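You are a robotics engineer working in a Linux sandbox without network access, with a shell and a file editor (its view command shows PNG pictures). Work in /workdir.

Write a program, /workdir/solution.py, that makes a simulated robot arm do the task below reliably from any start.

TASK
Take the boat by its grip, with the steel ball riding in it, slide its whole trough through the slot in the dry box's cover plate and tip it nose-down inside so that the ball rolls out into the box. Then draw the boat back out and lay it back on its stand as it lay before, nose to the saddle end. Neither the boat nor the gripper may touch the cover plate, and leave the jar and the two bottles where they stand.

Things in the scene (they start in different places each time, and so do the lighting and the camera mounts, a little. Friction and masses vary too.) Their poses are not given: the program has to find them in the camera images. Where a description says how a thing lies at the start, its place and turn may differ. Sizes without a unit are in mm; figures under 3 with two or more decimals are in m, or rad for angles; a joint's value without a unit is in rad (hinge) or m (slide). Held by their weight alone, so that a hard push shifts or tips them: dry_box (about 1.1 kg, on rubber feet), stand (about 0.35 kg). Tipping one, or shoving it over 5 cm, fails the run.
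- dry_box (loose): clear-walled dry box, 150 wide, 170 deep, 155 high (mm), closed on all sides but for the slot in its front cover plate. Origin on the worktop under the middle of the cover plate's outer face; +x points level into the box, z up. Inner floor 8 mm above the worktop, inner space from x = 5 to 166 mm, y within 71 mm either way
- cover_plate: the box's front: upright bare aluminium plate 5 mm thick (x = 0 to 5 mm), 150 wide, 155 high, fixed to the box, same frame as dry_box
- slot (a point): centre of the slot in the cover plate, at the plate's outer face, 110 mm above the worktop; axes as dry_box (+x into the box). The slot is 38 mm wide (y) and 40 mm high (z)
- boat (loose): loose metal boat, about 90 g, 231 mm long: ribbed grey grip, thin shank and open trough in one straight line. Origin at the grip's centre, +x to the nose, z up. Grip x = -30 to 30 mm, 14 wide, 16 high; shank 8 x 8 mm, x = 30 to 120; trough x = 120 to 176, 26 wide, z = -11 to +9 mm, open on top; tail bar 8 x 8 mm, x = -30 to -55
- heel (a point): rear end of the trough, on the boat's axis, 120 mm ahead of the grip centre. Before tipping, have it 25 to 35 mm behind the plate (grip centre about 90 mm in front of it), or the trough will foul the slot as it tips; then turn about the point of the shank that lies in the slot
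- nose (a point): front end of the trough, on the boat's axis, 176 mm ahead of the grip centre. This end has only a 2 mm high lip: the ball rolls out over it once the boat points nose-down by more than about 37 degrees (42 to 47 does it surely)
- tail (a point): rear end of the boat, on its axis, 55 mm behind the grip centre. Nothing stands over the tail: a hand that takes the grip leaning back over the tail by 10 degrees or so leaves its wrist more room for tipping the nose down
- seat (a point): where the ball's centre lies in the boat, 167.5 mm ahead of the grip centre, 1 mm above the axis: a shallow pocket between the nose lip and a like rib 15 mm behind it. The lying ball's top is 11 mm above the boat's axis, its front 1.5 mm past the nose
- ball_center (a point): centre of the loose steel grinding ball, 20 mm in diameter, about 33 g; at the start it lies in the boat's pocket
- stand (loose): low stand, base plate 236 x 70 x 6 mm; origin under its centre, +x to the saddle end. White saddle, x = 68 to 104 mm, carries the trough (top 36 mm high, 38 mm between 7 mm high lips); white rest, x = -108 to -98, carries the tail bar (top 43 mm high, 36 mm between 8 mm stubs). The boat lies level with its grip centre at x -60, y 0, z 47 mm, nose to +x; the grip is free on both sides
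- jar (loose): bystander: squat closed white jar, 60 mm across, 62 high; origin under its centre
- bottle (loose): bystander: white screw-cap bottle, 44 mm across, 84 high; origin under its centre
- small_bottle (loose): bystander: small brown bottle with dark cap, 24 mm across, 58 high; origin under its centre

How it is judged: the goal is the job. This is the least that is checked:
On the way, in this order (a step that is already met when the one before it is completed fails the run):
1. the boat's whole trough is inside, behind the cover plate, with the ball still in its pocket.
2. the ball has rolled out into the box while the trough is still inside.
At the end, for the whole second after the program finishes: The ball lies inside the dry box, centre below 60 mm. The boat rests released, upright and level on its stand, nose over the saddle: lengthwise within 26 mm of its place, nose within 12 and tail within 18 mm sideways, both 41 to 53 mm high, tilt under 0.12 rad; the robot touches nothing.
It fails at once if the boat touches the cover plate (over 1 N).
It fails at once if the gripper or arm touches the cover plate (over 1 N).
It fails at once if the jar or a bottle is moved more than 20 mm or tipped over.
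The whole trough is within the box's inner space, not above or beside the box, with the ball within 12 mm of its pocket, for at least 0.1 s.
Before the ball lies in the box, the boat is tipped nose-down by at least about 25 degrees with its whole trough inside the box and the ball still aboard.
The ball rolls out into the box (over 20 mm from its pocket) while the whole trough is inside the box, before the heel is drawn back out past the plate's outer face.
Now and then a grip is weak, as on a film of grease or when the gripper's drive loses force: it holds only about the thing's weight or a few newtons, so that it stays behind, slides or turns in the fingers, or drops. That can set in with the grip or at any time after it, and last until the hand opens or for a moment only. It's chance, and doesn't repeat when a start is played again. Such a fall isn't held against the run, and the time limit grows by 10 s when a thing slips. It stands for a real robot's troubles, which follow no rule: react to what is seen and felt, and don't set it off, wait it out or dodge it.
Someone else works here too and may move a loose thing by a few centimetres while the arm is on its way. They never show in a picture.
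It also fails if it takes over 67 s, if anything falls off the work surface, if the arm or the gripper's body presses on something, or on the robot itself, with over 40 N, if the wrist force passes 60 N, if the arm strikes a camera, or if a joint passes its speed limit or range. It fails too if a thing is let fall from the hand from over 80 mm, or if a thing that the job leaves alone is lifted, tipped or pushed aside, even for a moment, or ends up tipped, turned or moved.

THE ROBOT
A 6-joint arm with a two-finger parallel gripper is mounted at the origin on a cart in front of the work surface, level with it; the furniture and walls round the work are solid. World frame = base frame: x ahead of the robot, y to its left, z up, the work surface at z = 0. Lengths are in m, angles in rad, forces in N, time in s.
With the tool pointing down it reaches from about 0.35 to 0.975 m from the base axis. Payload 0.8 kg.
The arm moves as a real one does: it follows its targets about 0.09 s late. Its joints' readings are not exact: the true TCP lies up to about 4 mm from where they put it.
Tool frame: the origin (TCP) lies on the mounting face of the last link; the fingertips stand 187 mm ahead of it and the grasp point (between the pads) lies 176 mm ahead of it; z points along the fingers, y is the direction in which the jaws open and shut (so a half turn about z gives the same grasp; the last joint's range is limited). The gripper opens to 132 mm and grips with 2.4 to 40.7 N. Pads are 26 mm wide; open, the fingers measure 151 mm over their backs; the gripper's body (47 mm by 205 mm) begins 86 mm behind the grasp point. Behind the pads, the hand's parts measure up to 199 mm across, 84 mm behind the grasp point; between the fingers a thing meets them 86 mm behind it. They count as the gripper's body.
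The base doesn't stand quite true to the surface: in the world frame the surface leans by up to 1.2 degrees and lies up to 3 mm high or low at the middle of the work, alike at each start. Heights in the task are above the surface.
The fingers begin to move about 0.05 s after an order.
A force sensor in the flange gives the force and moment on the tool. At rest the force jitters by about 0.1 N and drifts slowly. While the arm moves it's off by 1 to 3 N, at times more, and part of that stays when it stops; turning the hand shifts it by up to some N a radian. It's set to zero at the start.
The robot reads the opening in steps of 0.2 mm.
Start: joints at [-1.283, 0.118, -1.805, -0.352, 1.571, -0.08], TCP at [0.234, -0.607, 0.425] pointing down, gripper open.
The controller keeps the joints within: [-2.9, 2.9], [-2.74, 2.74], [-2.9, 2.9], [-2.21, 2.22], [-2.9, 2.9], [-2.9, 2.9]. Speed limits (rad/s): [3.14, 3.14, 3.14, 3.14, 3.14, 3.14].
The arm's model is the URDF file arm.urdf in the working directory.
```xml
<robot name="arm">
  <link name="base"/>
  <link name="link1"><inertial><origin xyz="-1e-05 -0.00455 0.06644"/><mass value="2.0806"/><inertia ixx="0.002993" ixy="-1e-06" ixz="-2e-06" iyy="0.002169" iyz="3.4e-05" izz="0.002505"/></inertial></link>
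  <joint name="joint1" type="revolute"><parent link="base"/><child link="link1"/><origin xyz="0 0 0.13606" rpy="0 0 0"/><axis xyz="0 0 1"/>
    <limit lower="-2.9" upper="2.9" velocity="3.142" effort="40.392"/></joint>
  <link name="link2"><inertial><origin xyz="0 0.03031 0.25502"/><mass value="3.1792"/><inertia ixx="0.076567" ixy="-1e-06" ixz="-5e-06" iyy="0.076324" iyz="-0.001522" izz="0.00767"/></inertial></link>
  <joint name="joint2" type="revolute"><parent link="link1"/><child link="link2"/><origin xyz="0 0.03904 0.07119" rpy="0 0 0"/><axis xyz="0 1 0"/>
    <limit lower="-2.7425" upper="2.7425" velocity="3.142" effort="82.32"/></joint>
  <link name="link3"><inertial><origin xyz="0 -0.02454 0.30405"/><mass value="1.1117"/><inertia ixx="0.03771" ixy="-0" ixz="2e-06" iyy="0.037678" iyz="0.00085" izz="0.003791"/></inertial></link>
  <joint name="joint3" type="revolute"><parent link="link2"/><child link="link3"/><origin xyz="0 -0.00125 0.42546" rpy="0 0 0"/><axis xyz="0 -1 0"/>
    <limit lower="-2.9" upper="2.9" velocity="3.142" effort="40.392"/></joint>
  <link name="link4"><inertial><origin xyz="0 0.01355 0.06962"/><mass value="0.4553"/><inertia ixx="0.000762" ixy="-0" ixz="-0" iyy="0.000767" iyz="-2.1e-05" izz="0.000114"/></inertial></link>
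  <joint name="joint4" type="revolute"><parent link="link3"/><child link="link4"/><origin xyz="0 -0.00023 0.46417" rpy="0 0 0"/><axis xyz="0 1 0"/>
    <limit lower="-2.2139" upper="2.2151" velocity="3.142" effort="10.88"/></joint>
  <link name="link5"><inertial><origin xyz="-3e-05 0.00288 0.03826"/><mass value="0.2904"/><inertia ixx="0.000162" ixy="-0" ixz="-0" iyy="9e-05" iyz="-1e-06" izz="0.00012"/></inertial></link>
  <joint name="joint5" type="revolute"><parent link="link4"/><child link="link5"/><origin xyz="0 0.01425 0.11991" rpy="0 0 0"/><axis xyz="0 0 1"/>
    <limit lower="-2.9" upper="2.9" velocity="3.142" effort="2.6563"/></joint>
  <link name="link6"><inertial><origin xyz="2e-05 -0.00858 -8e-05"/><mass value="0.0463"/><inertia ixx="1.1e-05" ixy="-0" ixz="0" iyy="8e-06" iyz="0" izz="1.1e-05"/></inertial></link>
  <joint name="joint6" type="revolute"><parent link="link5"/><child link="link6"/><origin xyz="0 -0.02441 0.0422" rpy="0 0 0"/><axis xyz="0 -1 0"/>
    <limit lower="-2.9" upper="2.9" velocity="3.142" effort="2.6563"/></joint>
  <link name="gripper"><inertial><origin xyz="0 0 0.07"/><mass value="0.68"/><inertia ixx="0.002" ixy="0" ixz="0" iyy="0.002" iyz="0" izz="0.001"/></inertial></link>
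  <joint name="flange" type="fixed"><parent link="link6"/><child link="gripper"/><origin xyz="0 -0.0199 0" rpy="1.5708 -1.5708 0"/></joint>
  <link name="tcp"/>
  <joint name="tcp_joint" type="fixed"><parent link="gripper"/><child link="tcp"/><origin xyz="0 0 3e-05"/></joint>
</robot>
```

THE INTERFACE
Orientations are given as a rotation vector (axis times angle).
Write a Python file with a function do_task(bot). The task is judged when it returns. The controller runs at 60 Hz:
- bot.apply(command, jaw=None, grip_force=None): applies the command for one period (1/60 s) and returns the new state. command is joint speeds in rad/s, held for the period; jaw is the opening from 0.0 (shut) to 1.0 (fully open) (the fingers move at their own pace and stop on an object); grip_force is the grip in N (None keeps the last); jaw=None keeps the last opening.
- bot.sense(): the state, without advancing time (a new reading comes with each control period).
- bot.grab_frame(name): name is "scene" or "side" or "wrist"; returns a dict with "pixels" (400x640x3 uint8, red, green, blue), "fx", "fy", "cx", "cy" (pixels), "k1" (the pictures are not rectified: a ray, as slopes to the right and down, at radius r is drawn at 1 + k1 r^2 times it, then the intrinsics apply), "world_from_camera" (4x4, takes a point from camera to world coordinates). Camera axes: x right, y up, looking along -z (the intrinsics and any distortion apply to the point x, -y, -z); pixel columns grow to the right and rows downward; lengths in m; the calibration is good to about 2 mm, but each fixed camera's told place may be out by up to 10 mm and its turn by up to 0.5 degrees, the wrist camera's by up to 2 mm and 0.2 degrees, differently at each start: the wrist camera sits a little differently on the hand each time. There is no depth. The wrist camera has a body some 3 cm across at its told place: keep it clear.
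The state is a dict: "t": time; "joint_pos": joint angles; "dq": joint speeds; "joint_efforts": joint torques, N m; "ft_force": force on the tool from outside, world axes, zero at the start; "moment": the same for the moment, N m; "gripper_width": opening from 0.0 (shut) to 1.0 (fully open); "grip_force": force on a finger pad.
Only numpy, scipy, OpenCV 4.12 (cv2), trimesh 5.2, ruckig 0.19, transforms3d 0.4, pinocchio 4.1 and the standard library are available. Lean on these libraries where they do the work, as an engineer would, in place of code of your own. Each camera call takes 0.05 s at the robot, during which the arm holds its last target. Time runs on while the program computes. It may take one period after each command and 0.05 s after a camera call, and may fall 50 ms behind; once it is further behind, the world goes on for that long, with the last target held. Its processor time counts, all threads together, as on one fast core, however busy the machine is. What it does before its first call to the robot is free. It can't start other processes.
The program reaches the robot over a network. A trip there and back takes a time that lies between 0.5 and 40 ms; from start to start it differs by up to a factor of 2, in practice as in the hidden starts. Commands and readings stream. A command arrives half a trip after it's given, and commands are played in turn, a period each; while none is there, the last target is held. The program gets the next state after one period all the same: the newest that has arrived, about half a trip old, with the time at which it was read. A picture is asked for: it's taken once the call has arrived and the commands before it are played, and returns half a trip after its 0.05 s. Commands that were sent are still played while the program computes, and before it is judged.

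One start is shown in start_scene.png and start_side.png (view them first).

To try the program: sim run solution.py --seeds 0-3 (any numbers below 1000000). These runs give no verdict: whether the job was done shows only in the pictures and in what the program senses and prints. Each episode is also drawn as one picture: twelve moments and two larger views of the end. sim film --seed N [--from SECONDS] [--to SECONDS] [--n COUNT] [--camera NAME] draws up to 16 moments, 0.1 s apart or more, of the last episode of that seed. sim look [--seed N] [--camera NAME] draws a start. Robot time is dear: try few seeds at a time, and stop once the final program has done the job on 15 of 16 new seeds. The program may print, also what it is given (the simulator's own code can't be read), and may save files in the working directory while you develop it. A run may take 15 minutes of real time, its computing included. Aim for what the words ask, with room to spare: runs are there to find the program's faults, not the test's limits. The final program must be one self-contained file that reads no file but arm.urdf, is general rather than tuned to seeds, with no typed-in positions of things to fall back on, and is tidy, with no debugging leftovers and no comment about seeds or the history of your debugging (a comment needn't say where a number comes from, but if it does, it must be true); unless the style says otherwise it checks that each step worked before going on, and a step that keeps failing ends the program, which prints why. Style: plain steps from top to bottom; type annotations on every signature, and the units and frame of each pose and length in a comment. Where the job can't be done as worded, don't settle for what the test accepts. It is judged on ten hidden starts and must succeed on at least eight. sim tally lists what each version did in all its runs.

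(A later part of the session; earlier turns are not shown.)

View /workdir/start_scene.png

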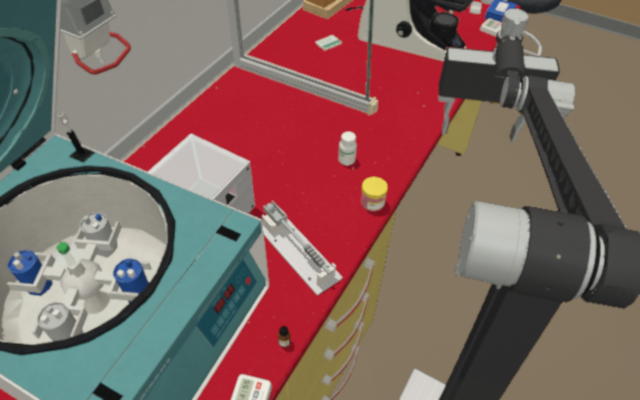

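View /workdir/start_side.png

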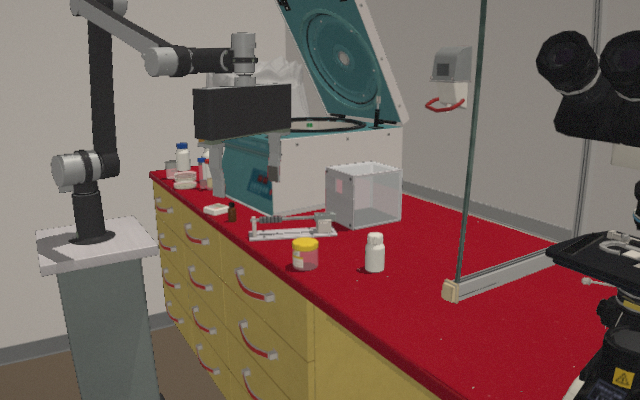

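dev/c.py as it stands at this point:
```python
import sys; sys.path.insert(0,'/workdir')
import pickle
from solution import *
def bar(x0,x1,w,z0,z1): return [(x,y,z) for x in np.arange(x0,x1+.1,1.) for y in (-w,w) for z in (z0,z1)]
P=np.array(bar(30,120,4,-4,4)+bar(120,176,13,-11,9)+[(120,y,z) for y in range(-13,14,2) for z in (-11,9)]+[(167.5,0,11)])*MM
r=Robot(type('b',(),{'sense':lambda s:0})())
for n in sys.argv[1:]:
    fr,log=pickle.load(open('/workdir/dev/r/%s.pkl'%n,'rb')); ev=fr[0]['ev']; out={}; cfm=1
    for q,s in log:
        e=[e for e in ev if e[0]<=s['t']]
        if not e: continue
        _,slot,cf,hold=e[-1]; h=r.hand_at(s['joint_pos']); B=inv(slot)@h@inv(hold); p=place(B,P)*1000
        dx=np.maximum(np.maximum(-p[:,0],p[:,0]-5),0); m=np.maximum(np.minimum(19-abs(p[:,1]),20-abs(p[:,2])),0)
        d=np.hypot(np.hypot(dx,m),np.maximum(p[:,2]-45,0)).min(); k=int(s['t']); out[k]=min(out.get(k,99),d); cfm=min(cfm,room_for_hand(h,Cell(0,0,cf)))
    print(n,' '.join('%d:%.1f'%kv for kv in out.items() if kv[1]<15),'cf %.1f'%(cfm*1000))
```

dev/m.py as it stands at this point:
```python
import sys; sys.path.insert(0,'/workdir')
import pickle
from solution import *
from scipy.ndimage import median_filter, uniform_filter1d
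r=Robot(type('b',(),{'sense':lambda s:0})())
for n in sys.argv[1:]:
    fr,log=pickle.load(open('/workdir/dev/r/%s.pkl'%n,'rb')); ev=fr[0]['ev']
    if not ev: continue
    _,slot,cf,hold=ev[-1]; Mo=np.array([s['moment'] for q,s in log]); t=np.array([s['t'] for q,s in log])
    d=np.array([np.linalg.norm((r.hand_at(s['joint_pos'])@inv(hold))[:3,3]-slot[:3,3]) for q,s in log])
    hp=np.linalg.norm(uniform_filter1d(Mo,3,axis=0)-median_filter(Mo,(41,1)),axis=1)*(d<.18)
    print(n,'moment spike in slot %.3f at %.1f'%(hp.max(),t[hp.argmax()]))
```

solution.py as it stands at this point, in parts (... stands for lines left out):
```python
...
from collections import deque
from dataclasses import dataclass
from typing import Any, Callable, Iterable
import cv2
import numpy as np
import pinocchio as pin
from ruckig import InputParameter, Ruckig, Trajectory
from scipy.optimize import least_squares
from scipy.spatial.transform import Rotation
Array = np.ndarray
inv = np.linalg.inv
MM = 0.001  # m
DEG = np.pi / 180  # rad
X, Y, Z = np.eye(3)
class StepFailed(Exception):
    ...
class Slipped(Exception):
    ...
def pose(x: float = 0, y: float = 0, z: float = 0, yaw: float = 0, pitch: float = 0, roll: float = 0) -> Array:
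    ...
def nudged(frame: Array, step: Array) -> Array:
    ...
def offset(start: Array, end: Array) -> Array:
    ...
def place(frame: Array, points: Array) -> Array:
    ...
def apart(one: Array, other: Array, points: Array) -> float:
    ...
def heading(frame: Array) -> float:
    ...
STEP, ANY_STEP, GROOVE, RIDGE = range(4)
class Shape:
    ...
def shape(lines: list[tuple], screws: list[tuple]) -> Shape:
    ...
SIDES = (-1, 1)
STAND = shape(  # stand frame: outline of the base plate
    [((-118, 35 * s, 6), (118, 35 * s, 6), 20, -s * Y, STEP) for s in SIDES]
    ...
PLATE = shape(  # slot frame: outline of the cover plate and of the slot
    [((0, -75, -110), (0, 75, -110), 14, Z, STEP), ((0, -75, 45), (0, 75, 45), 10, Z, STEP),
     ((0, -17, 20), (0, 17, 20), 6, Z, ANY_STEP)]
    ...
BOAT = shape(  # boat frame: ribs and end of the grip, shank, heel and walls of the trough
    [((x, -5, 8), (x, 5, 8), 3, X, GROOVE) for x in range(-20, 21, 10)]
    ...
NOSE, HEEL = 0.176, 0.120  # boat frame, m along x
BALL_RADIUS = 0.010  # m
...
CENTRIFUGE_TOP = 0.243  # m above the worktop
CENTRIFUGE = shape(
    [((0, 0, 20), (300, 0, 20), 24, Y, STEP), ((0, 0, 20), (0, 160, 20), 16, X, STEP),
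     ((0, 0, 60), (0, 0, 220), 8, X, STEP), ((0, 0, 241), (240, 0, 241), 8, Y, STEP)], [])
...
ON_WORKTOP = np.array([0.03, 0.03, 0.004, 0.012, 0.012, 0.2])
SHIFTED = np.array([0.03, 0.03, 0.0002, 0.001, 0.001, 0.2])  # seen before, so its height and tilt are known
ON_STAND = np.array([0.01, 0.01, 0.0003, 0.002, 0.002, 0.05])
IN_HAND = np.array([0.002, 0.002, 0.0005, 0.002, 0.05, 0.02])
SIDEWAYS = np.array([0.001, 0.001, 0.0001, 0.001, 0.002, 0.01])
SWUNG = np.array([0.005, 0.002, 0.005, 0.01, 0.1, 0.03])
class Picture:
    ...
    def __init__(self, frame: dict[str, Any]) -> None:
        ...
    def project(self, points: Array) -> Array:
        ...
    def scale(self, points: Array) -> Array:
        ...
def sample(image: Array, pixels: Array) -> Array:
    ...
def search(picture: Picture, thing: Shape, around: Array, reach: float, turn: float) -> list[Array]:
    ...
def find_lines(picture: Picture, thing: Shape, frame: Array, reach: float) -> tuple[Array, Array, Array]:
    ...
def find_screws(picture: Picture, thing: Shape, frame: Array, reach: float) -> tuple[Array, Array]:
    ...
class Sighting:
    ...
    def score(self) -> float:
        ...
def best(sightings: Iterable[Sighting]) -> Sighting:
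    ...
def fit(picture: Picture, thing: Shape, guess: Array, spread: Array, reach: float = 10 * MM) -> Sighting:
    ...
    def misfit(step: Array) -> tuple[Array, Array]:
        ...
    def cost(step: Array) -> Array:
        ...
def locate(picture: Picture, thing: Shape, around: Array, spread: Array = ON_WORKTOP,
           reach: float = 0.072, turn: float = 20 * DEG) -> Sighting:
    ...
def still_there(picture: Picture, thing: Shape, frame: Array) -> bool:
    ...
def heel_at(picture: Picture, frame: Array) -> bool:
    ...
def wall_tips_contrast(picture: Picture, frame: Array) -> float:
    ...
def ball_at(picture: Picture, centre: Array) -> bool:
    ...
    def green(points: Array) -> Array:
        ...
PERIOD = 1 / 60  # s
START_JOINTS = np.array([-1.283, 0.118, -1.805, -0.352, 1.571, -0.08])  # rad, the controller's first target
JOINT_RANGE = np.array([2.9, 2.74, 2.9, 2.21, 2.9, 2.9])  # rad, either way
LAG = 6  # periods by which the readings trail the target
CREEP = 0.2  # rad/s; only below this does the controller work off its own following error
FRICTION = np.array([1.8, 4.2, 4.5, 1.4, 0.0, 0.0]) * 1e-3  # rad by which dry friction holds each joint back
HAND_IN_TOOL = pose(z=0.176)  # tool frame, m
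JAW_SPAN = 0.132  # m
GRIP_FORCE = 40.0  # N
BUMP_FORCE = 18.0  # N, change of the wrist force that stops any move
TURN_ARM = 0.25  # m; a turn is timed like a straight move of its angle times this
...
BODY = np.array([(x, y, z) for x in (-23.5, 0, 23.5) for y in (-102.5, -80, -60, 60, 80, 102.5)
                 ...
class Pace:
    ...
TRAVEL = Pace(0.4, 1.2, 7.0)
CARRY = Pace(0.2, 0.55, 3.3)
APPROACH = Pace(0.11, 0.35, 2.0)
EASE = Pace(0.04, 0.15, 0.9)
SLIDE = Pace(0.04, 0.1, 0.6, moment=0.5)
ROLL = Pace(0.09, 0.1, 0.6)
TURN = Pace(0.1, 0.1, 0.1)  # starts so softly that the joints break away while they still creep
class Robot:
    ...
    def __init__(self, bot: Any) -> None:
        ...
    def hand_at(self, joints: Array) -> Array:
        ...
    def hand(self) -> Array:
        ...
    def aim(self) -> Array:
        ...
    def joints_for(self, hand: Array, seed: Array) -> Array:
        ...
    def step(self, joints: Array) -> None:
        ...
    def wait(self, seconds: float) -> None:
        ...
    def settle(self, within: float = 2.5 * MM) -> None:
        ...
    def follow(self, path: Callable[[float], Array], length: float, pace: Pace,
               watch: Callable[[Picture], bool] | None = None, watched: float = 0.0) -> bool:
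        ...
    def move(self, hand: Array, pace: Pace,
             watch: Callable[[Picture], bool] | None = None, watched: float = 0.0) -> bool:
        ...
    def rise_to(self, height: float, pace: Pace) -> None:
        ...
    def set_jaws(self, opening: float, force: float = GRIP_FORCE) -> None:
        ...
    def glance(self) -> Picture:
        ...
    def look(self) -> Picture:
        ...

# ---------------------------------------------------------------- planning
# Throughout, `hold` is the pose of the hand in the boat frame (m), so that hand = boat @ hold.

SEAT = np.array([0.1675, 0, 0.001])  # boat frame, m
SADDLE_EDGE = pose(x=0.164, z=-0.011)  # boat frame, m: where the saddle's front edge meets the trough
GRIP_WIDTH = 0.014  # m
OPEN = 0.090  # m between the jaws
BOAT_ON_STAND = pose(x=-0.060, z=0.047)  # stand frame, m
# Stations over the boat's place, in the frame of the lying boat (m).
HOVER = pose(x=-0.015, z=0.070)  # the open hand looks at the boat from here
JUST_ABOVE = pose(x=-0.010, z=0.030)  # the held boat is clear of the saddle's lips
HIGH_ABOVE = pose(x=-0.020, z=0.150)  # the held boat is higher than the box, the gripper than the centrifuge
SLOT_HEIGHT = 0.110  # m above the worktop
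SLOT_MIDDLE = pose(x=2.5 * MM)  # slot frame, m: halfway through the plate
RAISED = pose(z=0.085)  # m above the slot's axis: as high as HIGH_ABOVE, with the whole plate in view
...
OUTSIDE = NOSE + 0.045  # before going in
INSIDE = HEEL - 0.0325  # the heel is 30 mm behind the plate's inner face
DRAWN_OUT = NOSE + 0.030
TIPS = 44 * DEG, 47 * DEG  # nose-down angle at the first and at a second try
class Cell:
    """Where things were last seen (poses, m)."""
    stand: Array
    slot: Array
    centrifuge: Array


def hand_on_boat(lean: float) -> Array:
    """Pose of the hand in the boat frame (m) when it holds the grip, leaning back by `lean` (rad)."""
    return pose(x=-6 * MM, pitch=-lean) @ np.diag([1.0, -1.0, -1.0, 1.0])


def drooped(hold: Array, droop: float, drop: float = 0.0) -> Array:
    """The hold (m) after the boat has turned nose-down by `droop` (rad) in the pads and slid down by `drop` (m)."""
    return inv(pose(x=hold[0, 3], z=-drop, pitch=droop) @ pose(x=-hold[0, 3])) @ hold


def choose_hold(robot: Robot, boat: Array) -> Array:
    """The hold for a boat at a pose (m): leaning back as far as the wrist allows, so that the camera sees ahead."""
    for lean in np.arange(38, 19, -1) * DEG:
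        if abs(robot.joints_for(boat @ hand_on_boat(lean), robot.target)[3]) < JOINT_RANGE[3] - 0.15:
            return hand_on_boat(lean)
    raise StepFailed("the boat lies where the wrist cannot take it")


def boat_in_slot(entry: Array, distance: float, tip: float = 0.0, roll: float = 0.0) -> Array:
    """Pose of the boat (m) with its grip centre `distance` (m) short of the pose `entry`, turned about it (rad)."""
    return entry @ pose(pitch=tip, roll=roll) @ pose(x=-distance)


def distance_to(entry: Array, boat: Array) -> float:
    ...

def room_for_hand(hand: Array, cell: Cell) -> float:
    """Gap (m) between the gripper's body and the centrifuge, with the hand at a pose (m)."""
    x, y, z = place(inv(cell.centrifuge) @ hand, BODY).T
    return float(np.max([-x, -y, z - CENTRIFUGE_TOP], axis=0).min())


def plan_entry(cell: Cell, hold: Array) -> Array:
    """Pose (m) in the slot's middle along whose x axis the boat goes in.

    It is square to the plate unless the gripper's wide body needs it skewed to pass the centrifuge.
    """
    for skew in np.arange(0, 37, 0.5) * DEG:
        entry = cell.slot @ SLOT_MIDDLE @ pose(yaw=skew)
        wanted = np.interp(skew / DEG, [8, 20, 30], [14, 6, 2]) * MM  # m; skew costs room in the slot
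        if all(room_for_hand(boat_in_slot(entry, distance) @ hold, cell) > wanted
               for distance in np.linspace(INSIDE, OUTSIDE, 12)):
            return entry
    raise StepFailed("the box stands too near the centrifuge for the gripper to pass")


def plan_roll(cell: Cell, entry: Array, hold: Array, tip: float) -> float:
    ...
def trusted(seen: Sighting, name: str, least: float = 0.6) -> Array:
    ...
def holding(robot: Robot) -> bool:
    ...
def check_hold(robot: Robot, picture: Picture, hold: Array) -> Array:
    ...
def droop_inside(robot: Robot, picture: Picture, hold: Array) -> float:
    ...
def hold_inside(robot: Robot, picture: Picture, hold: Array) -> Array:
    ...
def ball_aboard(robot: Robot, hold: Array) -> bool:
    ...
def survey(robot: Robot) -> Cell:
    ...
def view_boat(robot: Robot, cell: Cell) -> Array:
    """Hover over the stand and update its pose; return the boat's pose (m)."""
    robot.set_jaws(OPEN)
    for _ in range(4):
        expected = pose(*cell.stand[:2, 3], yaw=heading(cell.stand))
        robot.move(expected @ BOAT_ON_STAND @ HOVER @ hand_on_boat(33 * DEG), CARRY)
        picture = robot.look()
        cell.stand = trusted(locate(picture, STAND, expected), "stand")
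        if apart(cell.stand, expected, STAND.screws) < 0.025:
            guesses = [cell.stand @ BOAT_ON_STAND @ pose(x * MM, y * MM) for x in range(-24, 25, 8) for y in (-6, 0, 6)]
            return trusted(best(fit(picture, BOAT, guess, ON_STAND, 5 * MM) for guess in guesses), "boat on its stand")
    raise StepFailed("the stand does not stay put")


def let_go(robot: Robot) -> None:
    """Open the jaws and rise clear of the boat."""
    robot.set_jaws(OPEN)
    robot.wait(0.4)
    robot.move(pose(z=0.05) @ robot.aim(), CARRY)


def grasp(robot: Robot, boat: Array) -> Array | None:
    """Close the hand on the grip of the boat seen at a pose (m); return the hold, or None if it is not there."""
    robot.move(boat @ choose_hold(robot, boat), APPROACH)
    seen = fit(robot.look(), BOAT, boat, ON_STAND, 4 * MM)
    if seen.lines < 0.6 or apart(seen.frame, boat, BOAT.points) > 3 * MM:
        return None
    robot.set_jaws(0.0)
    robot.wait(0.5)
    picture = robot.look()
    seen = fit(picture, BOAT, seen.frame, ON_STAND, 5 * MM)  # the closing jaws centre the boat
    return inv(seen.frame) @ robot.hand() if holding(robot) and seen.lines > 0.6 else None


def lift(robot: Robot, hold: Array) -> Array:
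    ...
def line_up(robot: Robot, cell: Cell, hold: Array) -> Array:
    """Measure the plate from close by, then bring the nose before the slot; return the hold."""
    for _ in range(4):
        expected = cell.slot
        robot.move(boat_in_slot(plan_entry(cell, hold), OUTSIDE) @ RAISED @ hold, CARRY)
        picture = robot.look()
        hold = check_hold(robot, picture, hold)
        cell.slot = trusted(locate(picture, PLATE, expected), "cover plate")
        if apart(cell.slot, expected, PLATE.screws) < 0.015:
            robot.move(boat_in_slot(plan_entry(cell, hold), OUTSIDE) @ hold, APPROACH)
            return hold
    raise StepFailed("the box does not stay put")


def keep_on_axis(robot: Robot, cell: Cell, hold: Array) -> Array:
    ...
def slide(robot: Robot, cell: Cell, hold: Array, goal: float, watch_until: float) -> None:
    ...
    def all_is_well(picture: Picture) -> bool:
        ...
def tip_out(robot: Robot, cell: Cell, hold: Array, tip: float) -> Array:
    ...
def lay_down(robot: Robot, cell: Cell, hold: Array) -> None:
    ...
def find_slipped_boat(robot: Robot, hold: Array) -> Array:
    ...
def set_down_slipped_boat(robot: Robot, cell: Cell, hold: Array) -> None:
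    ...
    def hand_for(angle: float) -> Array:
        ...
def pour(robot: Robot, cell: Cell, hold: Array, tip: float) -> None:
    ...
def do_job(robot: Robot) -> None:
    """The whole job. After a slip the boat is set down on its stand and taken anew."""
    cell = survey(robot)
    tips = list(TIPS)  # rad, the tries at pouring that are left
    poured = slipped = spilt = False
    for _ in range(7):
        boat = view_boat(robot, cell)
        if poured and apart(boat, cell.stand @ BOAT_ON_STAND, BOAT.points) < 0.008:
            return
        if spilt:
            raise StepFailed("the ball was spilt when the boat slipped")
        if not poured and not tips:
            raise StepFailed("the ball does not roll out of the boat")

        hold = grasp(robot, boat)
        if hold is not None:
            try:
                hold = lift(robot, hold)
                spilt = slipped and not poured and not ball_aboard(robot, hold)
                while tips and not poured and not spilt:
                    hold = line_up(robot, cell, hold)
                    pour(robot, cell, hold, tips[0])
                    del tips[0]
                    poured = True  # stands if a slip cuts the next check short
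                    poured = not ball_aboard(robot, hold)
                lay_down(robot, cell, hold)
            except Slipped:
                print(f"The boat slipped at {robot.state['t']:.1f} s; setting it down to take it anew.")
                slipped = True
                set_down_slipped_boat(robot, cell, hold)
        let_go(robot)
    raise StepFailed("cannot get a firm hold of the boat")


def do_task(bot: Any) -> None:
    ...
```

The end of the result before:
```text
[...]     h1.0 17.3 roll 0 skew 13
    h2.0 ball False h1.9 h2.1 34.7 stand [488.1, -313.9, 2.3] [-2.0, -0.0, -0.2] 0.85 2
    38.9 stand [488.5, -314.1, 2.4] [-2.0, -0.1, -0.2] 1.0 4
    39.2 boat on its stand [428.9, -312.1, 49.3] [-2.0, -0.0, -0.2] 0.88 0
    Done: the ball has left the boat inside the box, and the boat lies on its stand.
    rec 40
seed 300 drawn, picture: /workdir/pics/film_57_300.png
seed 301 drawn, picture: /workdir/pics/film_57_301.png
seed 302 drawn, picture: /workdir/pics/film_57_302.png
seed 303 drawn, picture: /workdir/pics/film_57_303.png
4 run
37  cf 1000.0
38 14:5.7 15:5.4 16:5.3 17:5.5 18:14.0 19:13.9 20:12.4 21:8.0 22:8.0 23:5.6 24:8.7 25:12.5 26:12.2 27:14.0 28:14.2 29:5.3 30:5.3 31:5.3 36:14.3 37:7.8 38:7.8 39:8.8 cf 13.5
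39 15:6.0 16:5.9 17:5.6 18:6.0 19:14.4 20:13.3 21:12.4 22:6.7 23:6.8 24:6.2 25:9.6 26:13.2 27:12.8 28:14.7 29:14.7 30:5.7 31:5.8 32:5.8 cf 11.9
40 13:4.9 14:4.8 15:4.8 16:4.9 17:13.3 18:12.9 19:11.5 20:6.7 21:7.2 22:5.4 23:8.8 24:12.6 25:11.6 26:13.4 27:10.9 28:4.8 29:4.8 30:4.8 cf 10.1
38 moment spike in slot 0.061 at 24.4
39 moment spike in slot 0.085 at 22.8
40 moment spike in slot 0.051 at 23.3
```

```bash
cd /workdir && sim film --seed 300 --from 4.5 --to 6.7 --n 8 --camera side; cd dev; python3 v.py 37; python3 - <<'E'
import sys; sys.path.insert(0,'/workdir')
import pickle
from solution import *
r=Robot(type('b',(),{'sense':lambda s:0})())
fr,log=pickle.load(open('r/37.pkl','rb'))
np.set_printoptions(suppress=True,precision=2,linewidth=170)
for q,s in log[-75::3]+log[-3:]:
    print('%.2f'%s['t'],r.hand_at(s['joint_pos'])[:3,3]*1000,s['ft_force'],s['moment'],'%.1f'%(s['gripper_width']*132),'%.1f'%s['grip_force'])
E
```

View /workdir/pics/film_57_300.png

```text
picture: /workdir/pics/part_5_300.png
3.76 [ 462.   -207.95  145.1 ] [-1.47  1.17  0.75] [0.07 0.33 0.02] 90.1 0.0
3.81 [ 461.79 -207.88  137.15] [-1.12  1.12  0.49] [0.07 0.33 0.01] 90.1 0.0
3.86 [ 461.64 -207.92  130.59] [-1.28  0.87  0.37] [0.06 0.32 0.02] 90.1 0.0
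3.91 [ 461.5  -208.14  125.43] [-1.22  0.92  1.2 ] [0.07 0.33 0.01] 90.1 0.0
3.96 [ 461.29 -208.52  121.58] [-1.52  1.36  0.55] [0.05 0.32 0.02] 90.1 0.0
4.01 [ 461.04 -209.15  119.14] [-0.9   1.7   1.14] [0.07 0.33 0.  ] 90.1 0.0
4.06 [ 460.87 -209.94  118.01] [-0.04  0.97  0.94] [ 0.07  0.32 -0.  ] 90.1 0.0
4.11 [ 460.69 -210.8   117.7 ] [-0.62  1.21  0.64] [ 0.06  0.31 -0.01] 90.1 0.0
4.16 [ 460.43 -211.55  117.59] [-0.73  0.89  0.05] [ 0.    0.33 -0.04] 90.1 0.0
4.21 [ 461.01 -210.33  117.71] [-0.87  0.91  1.67] [0.1  0.3  0.03] 90.1 0.0
4.26 [ 461.2  -209.86  117.63] [-0.94  1.27  1.8 ] [ 0.07  0.33 -0.  ] 90.1 0.0
4.31 [ 461.54 -209.24  117.75] [-0.84  0.82  0.77] [0.08 0.31 0.02] 90.1 0.0
4.72 [ 462.24 -207.46  117.64] [-0.97  0.83  0.67] [0.05 0.29 0.01] 90.1 0.0
4.77 [ 462.01 -207.24  117.33] [-0.59  0.97  0.46] [0.06 0.31 0.  ] 90.1 0.0
4.82 [ 461.91 -207.1   116.94] [-0.75  0.82  1.07] [0.08 0.32 0.  ] 90.1 0.0
4.87 [ 461.95 -207.23  116.61] [-0.78  0.35  1.47] [0.07 0.32 0.  ] 90.1 0.0
4.92 [ 462.26 -207.31  116.13] [-0.54  0.85  1.55] [ 0.07  0.31 -0.  ] 90.1 0.0
4.97 [ 462.55 -207.52  114.85] [-1.02  0.97  1.51] [0.06 0.3  0.02] 90.1 0.0
5.02 [ 463.01 -207.44  112.67] [-0.92  1.84  2.23] [ 0.08  0.32 -0.  ] 90.1 0.0
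5.07 [ 463.7  -207.28  109.74] [-0.86  0.83  1.47] [0.07 0.31 0.02] 90.1 0.0
5.12 [ 464.47 -207.43  105.95] [-0.39  1.22  1.76] [0.08 0.32 0.01] 90.1 0.0
5.17 [ 465.41 -207.77  101.59] [-1.73  0.32  1.55] [0.08 0.32 0.04] 90.1 0.0
5.22 [ 466.33 -208.05   96.55] [-0.58  1.08  1.04] [ 0.06  0.32 -0.01] 90.1 0.0
5.27 [ 467.32 -208.12   91.17] [-0.93  1.35  0.81] [0.07 0.33 0.01] 90.1 0.0
5.32 [ 468.61 -208.13   87.19] [-8.36  0.95  5.87] [0.35 0.75 0.37] 90.1 4.3
5.32 [ 468.61 -208.13   87.19] [-8.36  0.95  5.87] [0.35 0.75 0.37] 90.1 4.3
5.33 [ 468.97 -208.21   86.91] [-14.41   0.79  10.73] [0.53 1.04 0.65] 90.1 6.5
5.35 [ 469.24 -208.21   86.61] [-20.52   0.2   16.48] [0.71 1.29 0.78] 90.1 9.4
```

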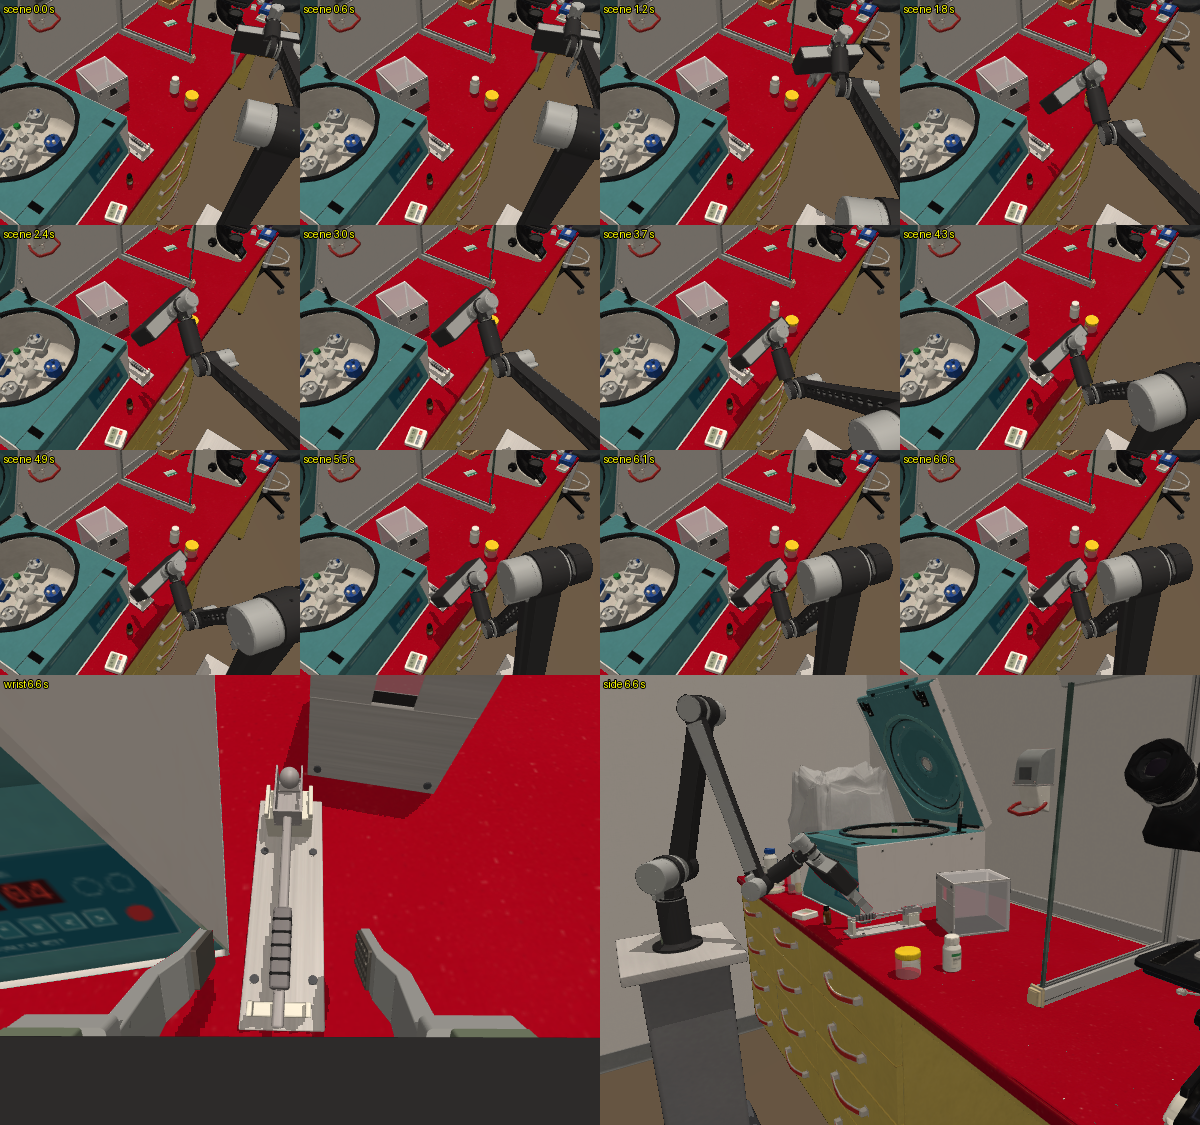

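```bash
cd /workdir && cat > dev/s1.py <<'E'
import sys; sys.path.insert(0,'/workdir')
import pickle,os
from solution import *
r=Robot(type('b',(),{'sense':lambda s:0})()); r.target=r.joints_for(pose(.42,-.3,.2)@hand_on_boat(36*DEG),r.joints_for(pose(.35,-.45,.3)@hand_on_boat(20*DEG),r.target))
cell=Cell(None,None,pose(.4857,-.165,.001,3.7*DEG)); rows=set()
for n in range(41):
    fr,log=pickle.load(open('dev/r/%d.pkl'%n,'rb'))
    sc=Picture(fr[0]); eye, back = sc.camera[:3, 3], sc.camera[:3, 2]
    st=locate(sc,STAND,pose(*(eye - back * eye[2] / back[2])),reach=.24,turn=48*DEG).frame
    b=pose(*st[:2,3],yaw=heading(st))@BOAT_ON_STAND; h=choose_hold(r,b)
    rows.add((round(st[0,3]*1e3),round(st[1,3]*1e3),round(heading(st)/DEG),round(np.degrees(np.arcsin(h[0,2]))),round(1e3*room_for_hand(b@h,cell))))
for x in sorted(rows): print(x)
print(pickle.load(open('dev/r/37.pkl','rb'))[0][0]['world_from_camera'])
E
python3 dev/s1.py; time sim look --seed 400 --camera scene
```

```text
(452, -355, -18, 38, 100)
(456, -289, -22, 35, 79)
(456, -286, -2, 38, 125)
(456, -285, -26, 34, 68)
(459, -354, -6, 38, 119)
(460, -301, -10, 38, 106)
(466, -342, -24, 38, 72)
(468, -357, -22, 38, 74)
(468, -334, -1, 38, 118)
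(468, -303, -14, 38, 90)
(471, -368, -22, 38, 72)
(471, -364, -9, 38, 101)
(472, -334, -8, 38, 101)
(472, -279, -15, 37, 81)
(477, -302, -1, 38, 108)
(481, -298, -13, 38, 78)
(483, -347, -7, 38, 93)
(489, -320, -2, 38, 96)
(490, -257, 3, 38, 99)
(490, -238, 0, 38, 93)
(491, -370, -2, 38, 97)
(491, -307, -20, 37, 52)
(491, -228, -18, 35, 48)
(493, -310, -23, 37, 44)
(493, -270, -20, 36, 47)
(496, -259, -16, 37, 53)
(496, -256, 0, 38, 88)
(497, -227, -11, 37, 62)
(498, -334, 3, 38, 97)
(498, -281, -10, 38, 68)
(506, -221, -10, 37, 55)
(507, -225, -16, 35, 37)
(509, -341, -14, 38, 50)
(514, -250, -25, 35, 12)
(517, -239, -15, 37, 33)
(518, -260, -2, 38, 63)
(521, -267, -5, 38, 53)
(539, -208, -6, 38, 29)
[[-0.82833161  0.44557752 -0.3395989   0.11914053]
 [-0.55961279 -0.62943461  0.53911557  0.29037508]
 [ 0.02646248  0.63661036  0.77073146  0.96263263]
 [ 0.          0.          0.          1.        ]]
picture: /workdir/pics/look_6.png

real	0m1.583s
user	0m0.021s
sys	0m0.005s
```

```bash
cd /workdir && mkdir -p dev/looks && for s in $(seq 400 499); do p=$(sim look --seed $s --camera scene | awk '{print $2}'); mv $p dev/looks/$s.png; done; cat > dev/s2.py <<'E'
import sys; sys.path.insert(0,'/workdir')
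import pickle,os
from solution import *
r=Robot(type('b',(),{'sense':lambda s:0})()); r.target=r.joints_for(pose(.42,-.3,.2)@hand_on_boat(36*DEG),r.joints_for(pose(.35,-.45,.3)@hand_on_boat(20*DEG),r.target))
cell=Cell(None,None,pose(.4857,-.165,.001,3.7*DEG)); rows=[]
ref=pickle.load(open('dev/r/40.pkl','rb'))[0][0]; sift=cv2.SIFT_create(); k0,d0=sift.detectAndCompute(cv2.cvtColor(ref['pixels'],cv2.COLOR_RGB2GRAY),None)
for s in range(400,500):
    im=cv2.imread('dev/looks/%d.png'%s)[...,::-1].copy()
    k,d=sift.detectAndCompute(cv2.cvtColor(im,cv2.COLOR_RGB2GRAY),None)
    m=[a for a,b in cv2.BFMatcher().knnMatch(d,d0,k=2) if a.distance<.75*b.distance]
    H,_=cv2.findHomography(np.float32([k[a.queryIdx].pt for a in m]),np.float32([k0[a.trainIdx].pt for a in m]),cv2.RANSAC,2)
    sc=Picture(dict(ref,pixels=cv2.warpPerspective(im,H,(640,400)))); eye, back = sc.camera[:3, 3], sc.camera[:3, 2]
    se=locate(sc,STAND,pose(*(eye - back * eye[2] / back[2])),reach=.24,turn=48*DEG); st=se.frame
    b=pose(*st[:2,3],yaw=heading(st))@BOAT_ON_STAND
    try: h=choose_hold(r,b)
    except StepFailed: print(s,'no hold',st[:2,3],se.score); continue
    x,y,_=place(inv(cell.centrifuge),b[:3,3])
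    rows.append((round(1e3*room_for_hand(b@h,cell)),round(-1e3*x),round(-1e3*y),s,round(st[0,3]*1e3),round(st[1,3]*1e3),round(heading(st)/DEG),round(np.degrees(np.arcsin(h[0,2]))),round(se.score,2)))
for x in sorted(rows)[:16]: print(x)
A=np.array(rows); print(np.percentile(A[:,4:7],[0,5,50,95,100],axis=0)); print(sorted(rows,key=lambda x:max(x[1],x[2]))[:6])
E
python3 dev/s2.py
```

```text
(-20, 0, 84, 483, 545, -276, -27, 37, 0.93)
(-1, 12, 54, 428, 533, -242, -22, 36, 0.74)
(4, 15, 94, 451, 532, -283, -23, 37, 0.95)
(12, 21, 77, 476, 526, -264, -21, 37, 0.72)
(27, 32, 140, 446, 517, -332, -24, 38, 1.18)
(28, 44, 89, 484, 502, -282, -25, 36, 1.19)
(33, 49, 122, 412, 499, -316, -25, 37, 1.2)
(41, 40, 154, 413, 512, -343, -22, 38, 1.07)
(42, 44, 89, 452, 505, -275, -17, 37, 1.05)
(45, 23, 120, 438, 531, -292, -5, 38, 0.83)
(45, 32, 104, 433, 519, -281, -10, 38, 0.67)
(45, 47, 119, 485, 503, -306, -18, 38, 0.87)
(45, 57, 101, 449, 491, -293, -22, 36, 1.17)
(48, 39, 98, 420, 512, -278, -12, 38, 0.68)
(50, 47, 124, 486, 505, -308, -15, 38, 0.99)
(50, 56, 120, 460, 494, -309, -20, 38, 1.09)
[[ 428.  -411.   -27. ]
 [ 461.  -388.   -25. ]
 [ 486.  -331.    -9.5]
 [ 527.2 -265.9    2. ]
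 [ 571.  -234.     3. ]]
[(-1, 12, 54, 428, 533, -242, -22, 36, 0.74), (64, 53, 57, 405, 496, -236, -11, 37, 0.77), (69, 42, 64, 478, 508, -234, -3, 38, 0.48), (12, 21, 77, 476, 526, -264, -21, 37, 0.72), (-20, 0, 84, 483, 545, -276, -27, 37, 0.93), (42, 44, 89, 452, 505, -275, -17, 37, 1.05)]
```

```bash
cd /workdir && python3 - <<'E'
s=open('solution.py').read()
def rep(a,b):
    global s
    assert s.count(a)==1,(a,s.count(a)); s=s.replace(a,b)
rep('''OPEN = 0.090  # m between the jaws
''','')
rep('''def hand_on_boat(lean: float) -> Array:
    """Pose of the hand in the boat frame (m) when it holds the grip, leaning back by `lean` (rad)."""
    return pose(x=-6 * MM, pitch=-lean)''','''def hand_on_boat(lean: float, back: float = 6 * MM) -> Array:
    """Pose of the hand in the boat frame (m), `back` (m) behind the grip centre and leaning back by `lean` (rad)."""
    return pose(x=-back, pitch=-lean)''')
a=s.index('def choose_hold('); b=s.index('def boat_in_slot(')
s=s[:a]+s[b:]
rep('''def plan_entry(''','''def plan_opening(cell: Cell) -> float:
    """Jaw opening (m) at the stand: wide, unless a finger would then come near the centrifuge."""
    x, y = (inv(cell.centrifuge) @ cell.stand @ BOAT_ON_STAND)[:2, 3]  # centrifuge frame, m
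    return float(np.clip(2 * (max(-x, -y) - 0.050), 0.036, 0.090))


def plan_hover(cell: Cell, stand: Array) -> Array:
    """Pose of the hand (m) from which it looks at a stand at a pose (m), drawn back from the centrifuge if need be."""
    hand = stand @ BOAT_ON_STAND @ HOVER @ hand_on_boat(33 * DEG)
    return pose(x=min(room_for_hand(hand, cell) - 0.015, 0)) @ hand


def plan_hold(robot: Robot, cell: Cell, boat: Array) -> Array:
    """The hold for a boat at a pose (m). It leans back as far as the wrist allows, so that the camera sees ahead.

    If the gripper's body would then come near the centrifuge, the hand takes the grip further back and leans more.
    """
    for back, most_lean, spare, wanted in ((6 * MM, 38, 0.15, 10 * MM), (12 * MM, 43, 0.05, 2 * MM)):  # m, deg, rad, m
        for lean in np.arange(most_lean, 19, -1) * DEG:
            hold = hand_on_boat(lean, back)
            if (room_for_hand(boat @ hold, cell) > wanted
                    and abs(robot.joints_for(boat @ hold, robot.target)[3]) < JOINT_RANGE[3] - spare):
                return hold
    raise StepFailed("the boat lies too near the centrifuge for the gripper to take it")


def plan_entry(''')
rep('''    robot.set_jaws(OPEN)
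    for _ in range(4):
        expected = pose(*cell.stand[:2, 3], yaw=heading(cell.stand))
        robot.move(expected @ BOAT_ON_STAND @ HOVER @ hand_on_boat(33 * DEG), CARRY)
''','''    for _ in range(4):
        expected = pose(*cell.stand[:2, 3], yaw=heading(cell.stand))
        robot.set_jaws(plan_opening(cell))
        robot.move(plan_hover(cell, expected), CARRY)
''')
rep('''def let_go(robot: Robot) -> None:''','''def let_go(robot: Robot, cell: Cell) -> None:''')
rep('''    robot.set_jaws(OPEN)
    robot.wait(0.4)''','''    robot.set_jaws(plan_opening(cell))
    robot.wait(0.4)''')
rep('''def grasp(robot: Robot, boat: Array)''','''def grasp(robot: Robot, cell: Cell, boat: Array)''')
rep('''    robot.move(boat @ choose_hold(robot, boat), APPROACH)''','''    robot.set_jaws(plan_opening(cell))
    robot.move(boat @ plan_hold(robot, cell, boat), APPROACH)''')
rep('grasp(robot, boat)','grasp(robot, cell, boat)'); rep('        let_go(robot)','        let_go(robot, cell)')
open('solution.py','w').write(s)
E
awk 'length>120' solution.py
cat > dev/s3.py <<'E'
import sys; sys.path.insert(0,'/workdir')
from solution import *
r=Robot(type('b',(),{'sense':lambda s:0})()); r.target=r.joints_for(pose(.42,-.3,.2)@hand_on_boat(36*DEG),r.joints_for(pose(.35,-.45,.3)@hand_on_boat(20*DEG),r.target))
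rng=np.random.default_rng(0); U=rng.uniform; n=0
np.set_printoptions(suppress=True,precision=2,linewidth=170)
while n<40:
    cell=Cell(pose(U(.50,.55),U(-.3,-.23),0,U(-27,-10)*DEG),pose(U(.62,.70),U(-.42,-.26),.11,U(-18,-2)*DEG),pose(.4857,-.165,.001,3.7*DEG))
    b=cell.stand@BOAT_ON_STAND
    if -place(inv(cell.centrifuge),b[:3,3])[1]<.045: continue
    try: h=plan_hold(r,cell,b)
    except StepFailed: print('none',round(1e3*room_for_hand(b@hand_on_boat(36*DEG),cell))); continue
    if h[0,3]>-.01: continue
    n+=1; e=plan_entry(cell,h)
    S=[plan_hover(cell,cell.stand),b@h,b@JUST_ABOVE@h,b@HIGH_ABOVE@h,boat_in_slot(e,OUTSIDE)@RAISED@h,boat_in_slot(e,OUTSIDE)@h,boat_in_slot(e,INSIDE)@h]
    room=[min(room_for_hand(nudged(A,s*offset(A,B)),cell) for s in np.linspace(0,1,11))*1e3 for A,B in zip(S,S[1:])]
    print(round(np.degrees(np.arcsin(h[0,2]))),np.array([abs(r.joints_for(x,r.target)[3]) for x in S]),np.round(room),round(1e3*room_for_hand(b@hand_on_boat(36*DEG),cell)))
E
python3 dev/s3.py
```

```text
39 [1.68 2.13 2.04 1.57 1.23 1.6  1.68] [  3.   3.  11.  33. 124.  14.] -6
38 [1.68 2.13 2.04 1.52 1.3  1.66 1.68] [ 17.  17.  26.  34. 104.  21.] 9
39 [1.68 2.13 2.04 1.56 1.47 1.79 1.71] [ 3.  3. 12. 32. 44. 17.] -6
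39 [1.67 2.14 2.05 1.56 1.34 1.63 1.62] [17. 17. 25. 34. 74. 69.] 8
42 [1.61 2.15 2.07 1.61 1.41 1.73 1.73] [16. 19. 29. 38. 87. 44.] 5
none -8
none -13
40 [1.67 2.16 2.07 1.59 1.32 1.66 1.69] [ 4.  4. 13. 32. 96. 15.] -6
41 [1.64 2.14 2.05 1.6  1.37 1.7  1.71] [10. 10. 19. 32. 83. 11.] -3
40 [1.66 2.15 2.06 1.59 1.53 1.81 1.71] [ 3.  3. 12. 31. 32. 31.] -7
40 [1.64 2.14 2.05 1.56 1.31 1.61 1.63] [15. 15. 24. 34. 62. 15.] 4
none -13
none -14
none -9
none -10
38 [1.68 2.13 2.03 1.52 1.36 1.66 1.62] [14. 14. 23. 33. 46. 22.] 6
none -21
40 [1.67 2.16 2.07 1.6  1.48 1.78 1.71] [ 6.  6. 15. 32. 51. 39.] -4
41 [1.63 2.13 2.05 1.6  1.23 1.53 1.6 ] [  9.   9.  19.  32. 131. 104.] -3
none -8
40 [1.65 2.14 2.06 1.58 1.49 1.8  1.72] [11. 11. 20. 32. 72. 63.] 0
39 [1.68 2.15 2.06 1.57 1.17 1.52 1.62] [  8.   8.  16.  33. 120.   9.] -1
39 [1.67 2.13 2.04 1.55 1.29 1.62 1.65] [ 4.  4. 13. 33. 91. 15.] -6
40 [1.64 2.13 2.04 1.55 1.39 1.69 1.67] [17. 18. 28. 37. 56. 12.] 7
41 [1.64 2.14 2.06 1.6  1.27 1.55 1.6 ] [ 15.  16.  25.  35. 103. 100.] 4
41 [1.63 2.15 2.06 1.58 1.5  1.81 1.74] [15. 15. 25. 34. 44. 16.] 3
none -8
none -17
38 [1.68 2.14 2.04 1.52 1.4  1.78 1.73] [13. 13. 22. 34. 88. 18.] 5
38 [1.69 2.15 2.05 1.52 1.27 1.57 1.59] [11. 11. 20. 33. 64. 10.] 3
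41 [1.64 2.14 2.06 1.6  1.44 1.77 1.74] [13. 13. 22. 32. 74. 15.] 0
40 [1.66 2.13 2.05 1.59 1.43 1.75 1.72] [ 3.  3. 12. 32. 68. 18.] -8
39 [1.67 2.14 2.05 1.55 1.45 1.72 1.65] [15. 15. 24. 33. 64. 63.] 6
none -18
43 [1.59 2.13 2.05 1.62 1.51 1.81 1.76] [17. 22. 32. 41. 75. 74.] 7
none -7
39 [1.68 2.16 2.06 1.55 1.34 1.7  1.71] [15. 15. 24. 33. 97. 15.] 6
40 [1.64 2.13 2.04 1.56 1.22 1.57 1.66] [ 17.  18.  27.  37. 120.   9.] 7
42 [1.63 2.16 2.08 1.63 1.4  1.75 1.76] [15. 16. 25. 34. 97. 14.] 2
none -17
40 [1.65 2.13 2.05 1.59 1.36 1.65 1.64] [ 8.  8. 17. 32. 76. 65.] -3
41 [1.65 2.15 2.07 1.61 1.21 1.55 1.66] [  6.   6.  15.  32. 117.   9.] -6
41 [1.64 2.14 2.06 1.61 1.41 1.75 1.74] [14. 14. 23. 32. 93. 33.] 2
40 [1.66 2.15 2.06 1.58 1.35 1.6  1.58] [  7.   7.  16.  32. 106. 106.] -4
40 [1.66 2.15 2.07 1.59 1.52 1.85 1.76] [11. 11. 20. 32. 47. 15.] 1
40 [1.66 2.16 2.07 1.58 1.37 1.66 1.65] [ 9.  9. 19. 32. 69. 55.] -1
none -10
40 [1.66 2.16 2.07 1.58 1.39 1.73 1.73] [ 9.  9. 18. 32. 89. 16.] -2
38 [1.69 2.14 2.04 1.52 1.31 1.63 1.63] [10. 10. 19. 33. 82. 36.] 2
41 [1.65 2.15 2.07 1.61 1.47 1.77 1.72] [ 7.  7. 17. 32. 67. 48.] -5
none -11
40 [1.66 2.14 2.06 1.59 1.37 1.68 1.68] [ 5.  5. 14. 32. 96. 64.] -6
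none -15
39 [1.67 2.14 2.05 1.55 1.34 1.62 1.6 ] [16. 16. 25. 34. 60. 59.] 7
none -15
38 [1.69 2.16 2.06 1.52 1.2  1.49 1.55] [ 16.  16.  24.  34. 117.  89.] 8
none -14
42 [1.61 2.13 2.05 1.61 1.25 1.62 1.72] [ 15.  17.  26.  36. 130.  15.] 8
```

```bash
cd /workdir && rm -rf __pycache__; md5sum solution.py; sim run dev/rec.py --seeds 300,428,451,483; cd dev; python3 c.py 41 42 43 44; python3 m.py 41 42 43 44
```

```text
d712464496cb1777845cade4ce29947f  solution.py
seed 300: ran (41.79 s, 1.74 s of it while the program computed)
  peaks (forces smoothed over 0.04 s; joint_speed as a share of its limit): {'wrist_N': 2.15, 'joint_speed': 0.47}; upsets: ['dry_box was moved 15 mm at 5.8 s']
  printed:
    2.8 stand [542.2, -216.4, 1.6] [-6.2, -0.0, 0.1] 0.67 2
    2.8 cover plate [680.3, -322.3, 112.1] [-16.5, -0.2, -0.5] 0.98 4
    2.8 centrifuge [486.4, -165.4, 0.2] [3.4, -0.2, -0.4] 0.79 0
    4.6 stand [541.8, -215.8, 0.8] [-6.0, 0.0, 0.0] 0.79 3
    4.8 boat on its stand [482.1, -209.6, 47.8] [-5.8, 0.1, 0.0] 0.93 0
    h0.6 h0.8 10.3 cover plate [666.2, -328.2, 111.5] [-16.6, -0.2, -0.6] 0.8 4
    h0.5 11.0 cover plate [665.9, -328.1, 111.6] [-16.6, -0.3, -0.6] 0.82 4
    h0.4 18.7 roll 0 skew 5
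    h1.5 ball False h1.1 h1.5 36.0 stand [541.6, -215.2, 0.7] [-6.2, 0.1, 0.0] 0.79 2
    40.3 stand [541.8, -215.5, 0.7] [-6.2, 0.2, -0.1] 0.81 3
    40.5 boat on its stand [482.6, -209.9, 47.8] [-5.9, 0.2, -0.1] 0.89 0
    Done: the ball has left the boat inside the box, and the boat lies on its stand.
    rec 42
seed 428: ran (40.86 s, 1.52 s of it while the program computed)
  peaks (forces smoothed over 0.04 s; joint_speed as a share of its limit): {'wrist_N': 2.16, 'joint_speed': 0.29}
  printed:
    2.6 stand [526.9, -220.5, -0.6] [-22.3, 0.2, -0.1] 0.62 3
    2.6 cover plate [669.1, -338.1, 111.4] [-15.0, -0.1, -0.3] 0.98 3
    2.6 centrifuge [486.3, -162.6, 0.1] [3.7, -0.2, -0.3] 0.91 0
    4.3 stand [529.8, -232.1, 0.9] [-22.8, 0.1, -0.2] 0.88 3
    4.5 boat on its stand [475.8, -206.8, 48.0] [-23.2, 0.1, -0.2] 0.99 0
    h0.6 h0.3 10.0 cover plate [668.5, -338.1, 111.1] [-14.9, -0.2, -0.5] 0.79 4
    h0.2 17.7 roll 0 skew 0
    h0.9 ball False h0.9 h1.3 35.0 stand [529.5, -232.0, 0.9] [-22.9, 0.1, -0.2] 0.83 2
    39.3 stand [529.9, -232.2, 0.7] [-22.8, 0.0, -0.1] 0.85 3
    39.5 boat on its stand [475.2, -208.5, 47.8] [-22.8, 0.1, -0.1] 0.99 0
    Done: the ball has left the boat inside the box, and the boat lies on its stand.
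    rec 41
seed 451: ran (40.83 s, 1.43 s of it while the program computed)
  peaks (forces smoothed over 0.04 s; joint_speed as a share of its limit): {'wrist_N': 2.13, 'joint_speed': 0.38}
  printed:
    2.5 stand [536.0, -275.7, 0.2] [-22.6, 0.1, -0.2] 0.67 3
    2.5 cover plate [701.8, -283.1, 110.3] [-6.0, -0.1, -0.4] 1.0 4
    2.5 centrifuge [487.3, -164.9, 0.6] [3.6, -0.0, -0.3] 0.96 0
    4.1 stand [530.6, -275.3, 0.4] [-22.8, -0.1, -0.1] 1.0 4
    4.3 boat on its stand [476.6, -250.9, 47.2] [-23.5, -0.1, -0.1] 0.92 0
    h0.6 h0.7 9.9 cover plate [701.3, -283.3, 109.6] [-6.0, -0.1, -0.6] 0.79 4
    h0.8 17.6 roll 0 skew 6
    h1.8 ball False h1.1 h1.6 35.0 stand [530.4, -275.0, 0.4] [-22.8, -0.1, -0.1] 0.79 2
    39.2 stand [530.6, -275.2, 0.4] [-22.8, -0.1, -0.1] 1.0 4
    39.5 boat on its stand [475.9, -250.9, 47.1] [-23.2, -0.1, -0.1] 0.92 0
    Done: the ball has left the boat inside the box, and the boat lies on its stand.
    rec 44
seed 483: ran (55.74 s, 3.27 s of it while the program computed)
  peaks (forces smoothed over 0.04 s; joint_speed as a share of its limit): {'wrist_N': 2.14, 'joint_speed': 0.38}; upsets: ['dry_box was moved 18 mm at 3.2 s']
  printed:
    2.5 stand [527.7, -271.1, 1.4] [-25.2, -0.1, -0.4] 0.58 3
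    2.5 cover plate [679.9, -287.0, 109.4] [-11.7, 0.0, -0.4] 1.0 4
    2.5 centrifuge [485.2, -163.8, 0.4] [3.6, 0.1, -0.2] 0.95 0
    4.1 stand [529.1, -259.6, -0.6] [-25.2, -0.1, -0.2] 0.98 4
    4.4 boat on its stand [475.4, -233.5, 46.2] [-25.5, -0.0, -0.2] 0.96 0
    h0.6 The boat slipped at 9.9 s; setting it down to take it anew.
    10.8 boat in the hand [460.4, -283.3, 188.6] [-1.5, 5.8, -0.5] 0.96 0
    13.3 boat in the hand [477.3, -234.1, 188.8] [-25.3, 5.4, -0.2] 0.94 0
    17.9 stand [529.2, -259.6, -0.7] [-25.3, -0.1, -0.3] 0.83 4
    18.2 boat on its stand [474.6, -233.6, 46.2] [-25.4, -0.1, -0.3] 0.92 0
    h0.6 h0.6 ball True h0.3 24.1 cover plate [679.5, -304.8, 108.8] [-11.8, 0.0, -0.6] 0.8 4
    h0.7 24.9 cover plate [679.3, -304.7, 108.9] [-11.7, 0.1, -0.5] 0.86 4
    h0.6 32.6 roll 0 skew 6
    h0.7 ball False h1.1 h1.1 49.9 stand [529.2, -259.5, -0.7] [-25.2, -0.1, -0.3] 0.81 2
    54.1 stand [529.2, -259.6, -0.6] [-25.2, -0.0, -0.4] 0.83 4
    54.4 boat on its stand [475.3, -233.3, 46.3] [-25.2, -0.0, -0.4] 0.9 0
    Done: the ball has left the boat inside the box, and the boat lies on its stand.
    rec 43
seed 300 drawn, picture: /workdir/pics/film_61_300.png
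seed 428 drawn, picture: /workdir/pics/film_61_428.png
seed 451 drawn, picture: /workdir/pics/film_61_451.png
seed 483 drawn, picture: /workdir/pics/film_61_483.png
4 run
41 13:8.5 14:5.8 15:5.8 16:5.9 17:14.8 18:13.2 19:13.3 20:8.8 21:7.6 22:6.2 23:8.2 24:12.5 25:12.9 26:14.8 27:14.7 28:5.9 29:5.9 30:5.9 cf 7.3
42 14:8.5 15:5.6 16:5.6 17:5.6 18:14.5 19:13.7 20:13.1 21:7.8 22:7.1 23:5.8 24:8.0 25:12.4 26:12.6 27:14.1 28:14.3 29:5.7 30:5.6 31:5.6 cf 14.7
43 28:6.0 29:5.5 30:5.5 31:5.5 32:14.4 33:14.1 34:12.7 35:8.2 36:7.3 37:5.8 38:8.4 39:12.6 40:12.4 41:14.5 42:13.1 43:5.4 44:5.5 45:5.5 cf 3.4
44 13:6.1 14:5.4 15:5.3 16:5.5 17:13.9 18:13.1 19:13.1 20:8.1 21:6.3 22:5.7 23:8.0 24:12.4 25:12.1 26:14.2 27:14.2 28:5.3 29:5.4 30:5.4 cf 12.5
41 moment spike in slot 0.055 at 25.6
42 moment spike in slot 0.064 at 26.5
43 moment spike in slot 0.038 at 40.4
44 moment spike in slot 0.056 at 25.5
```

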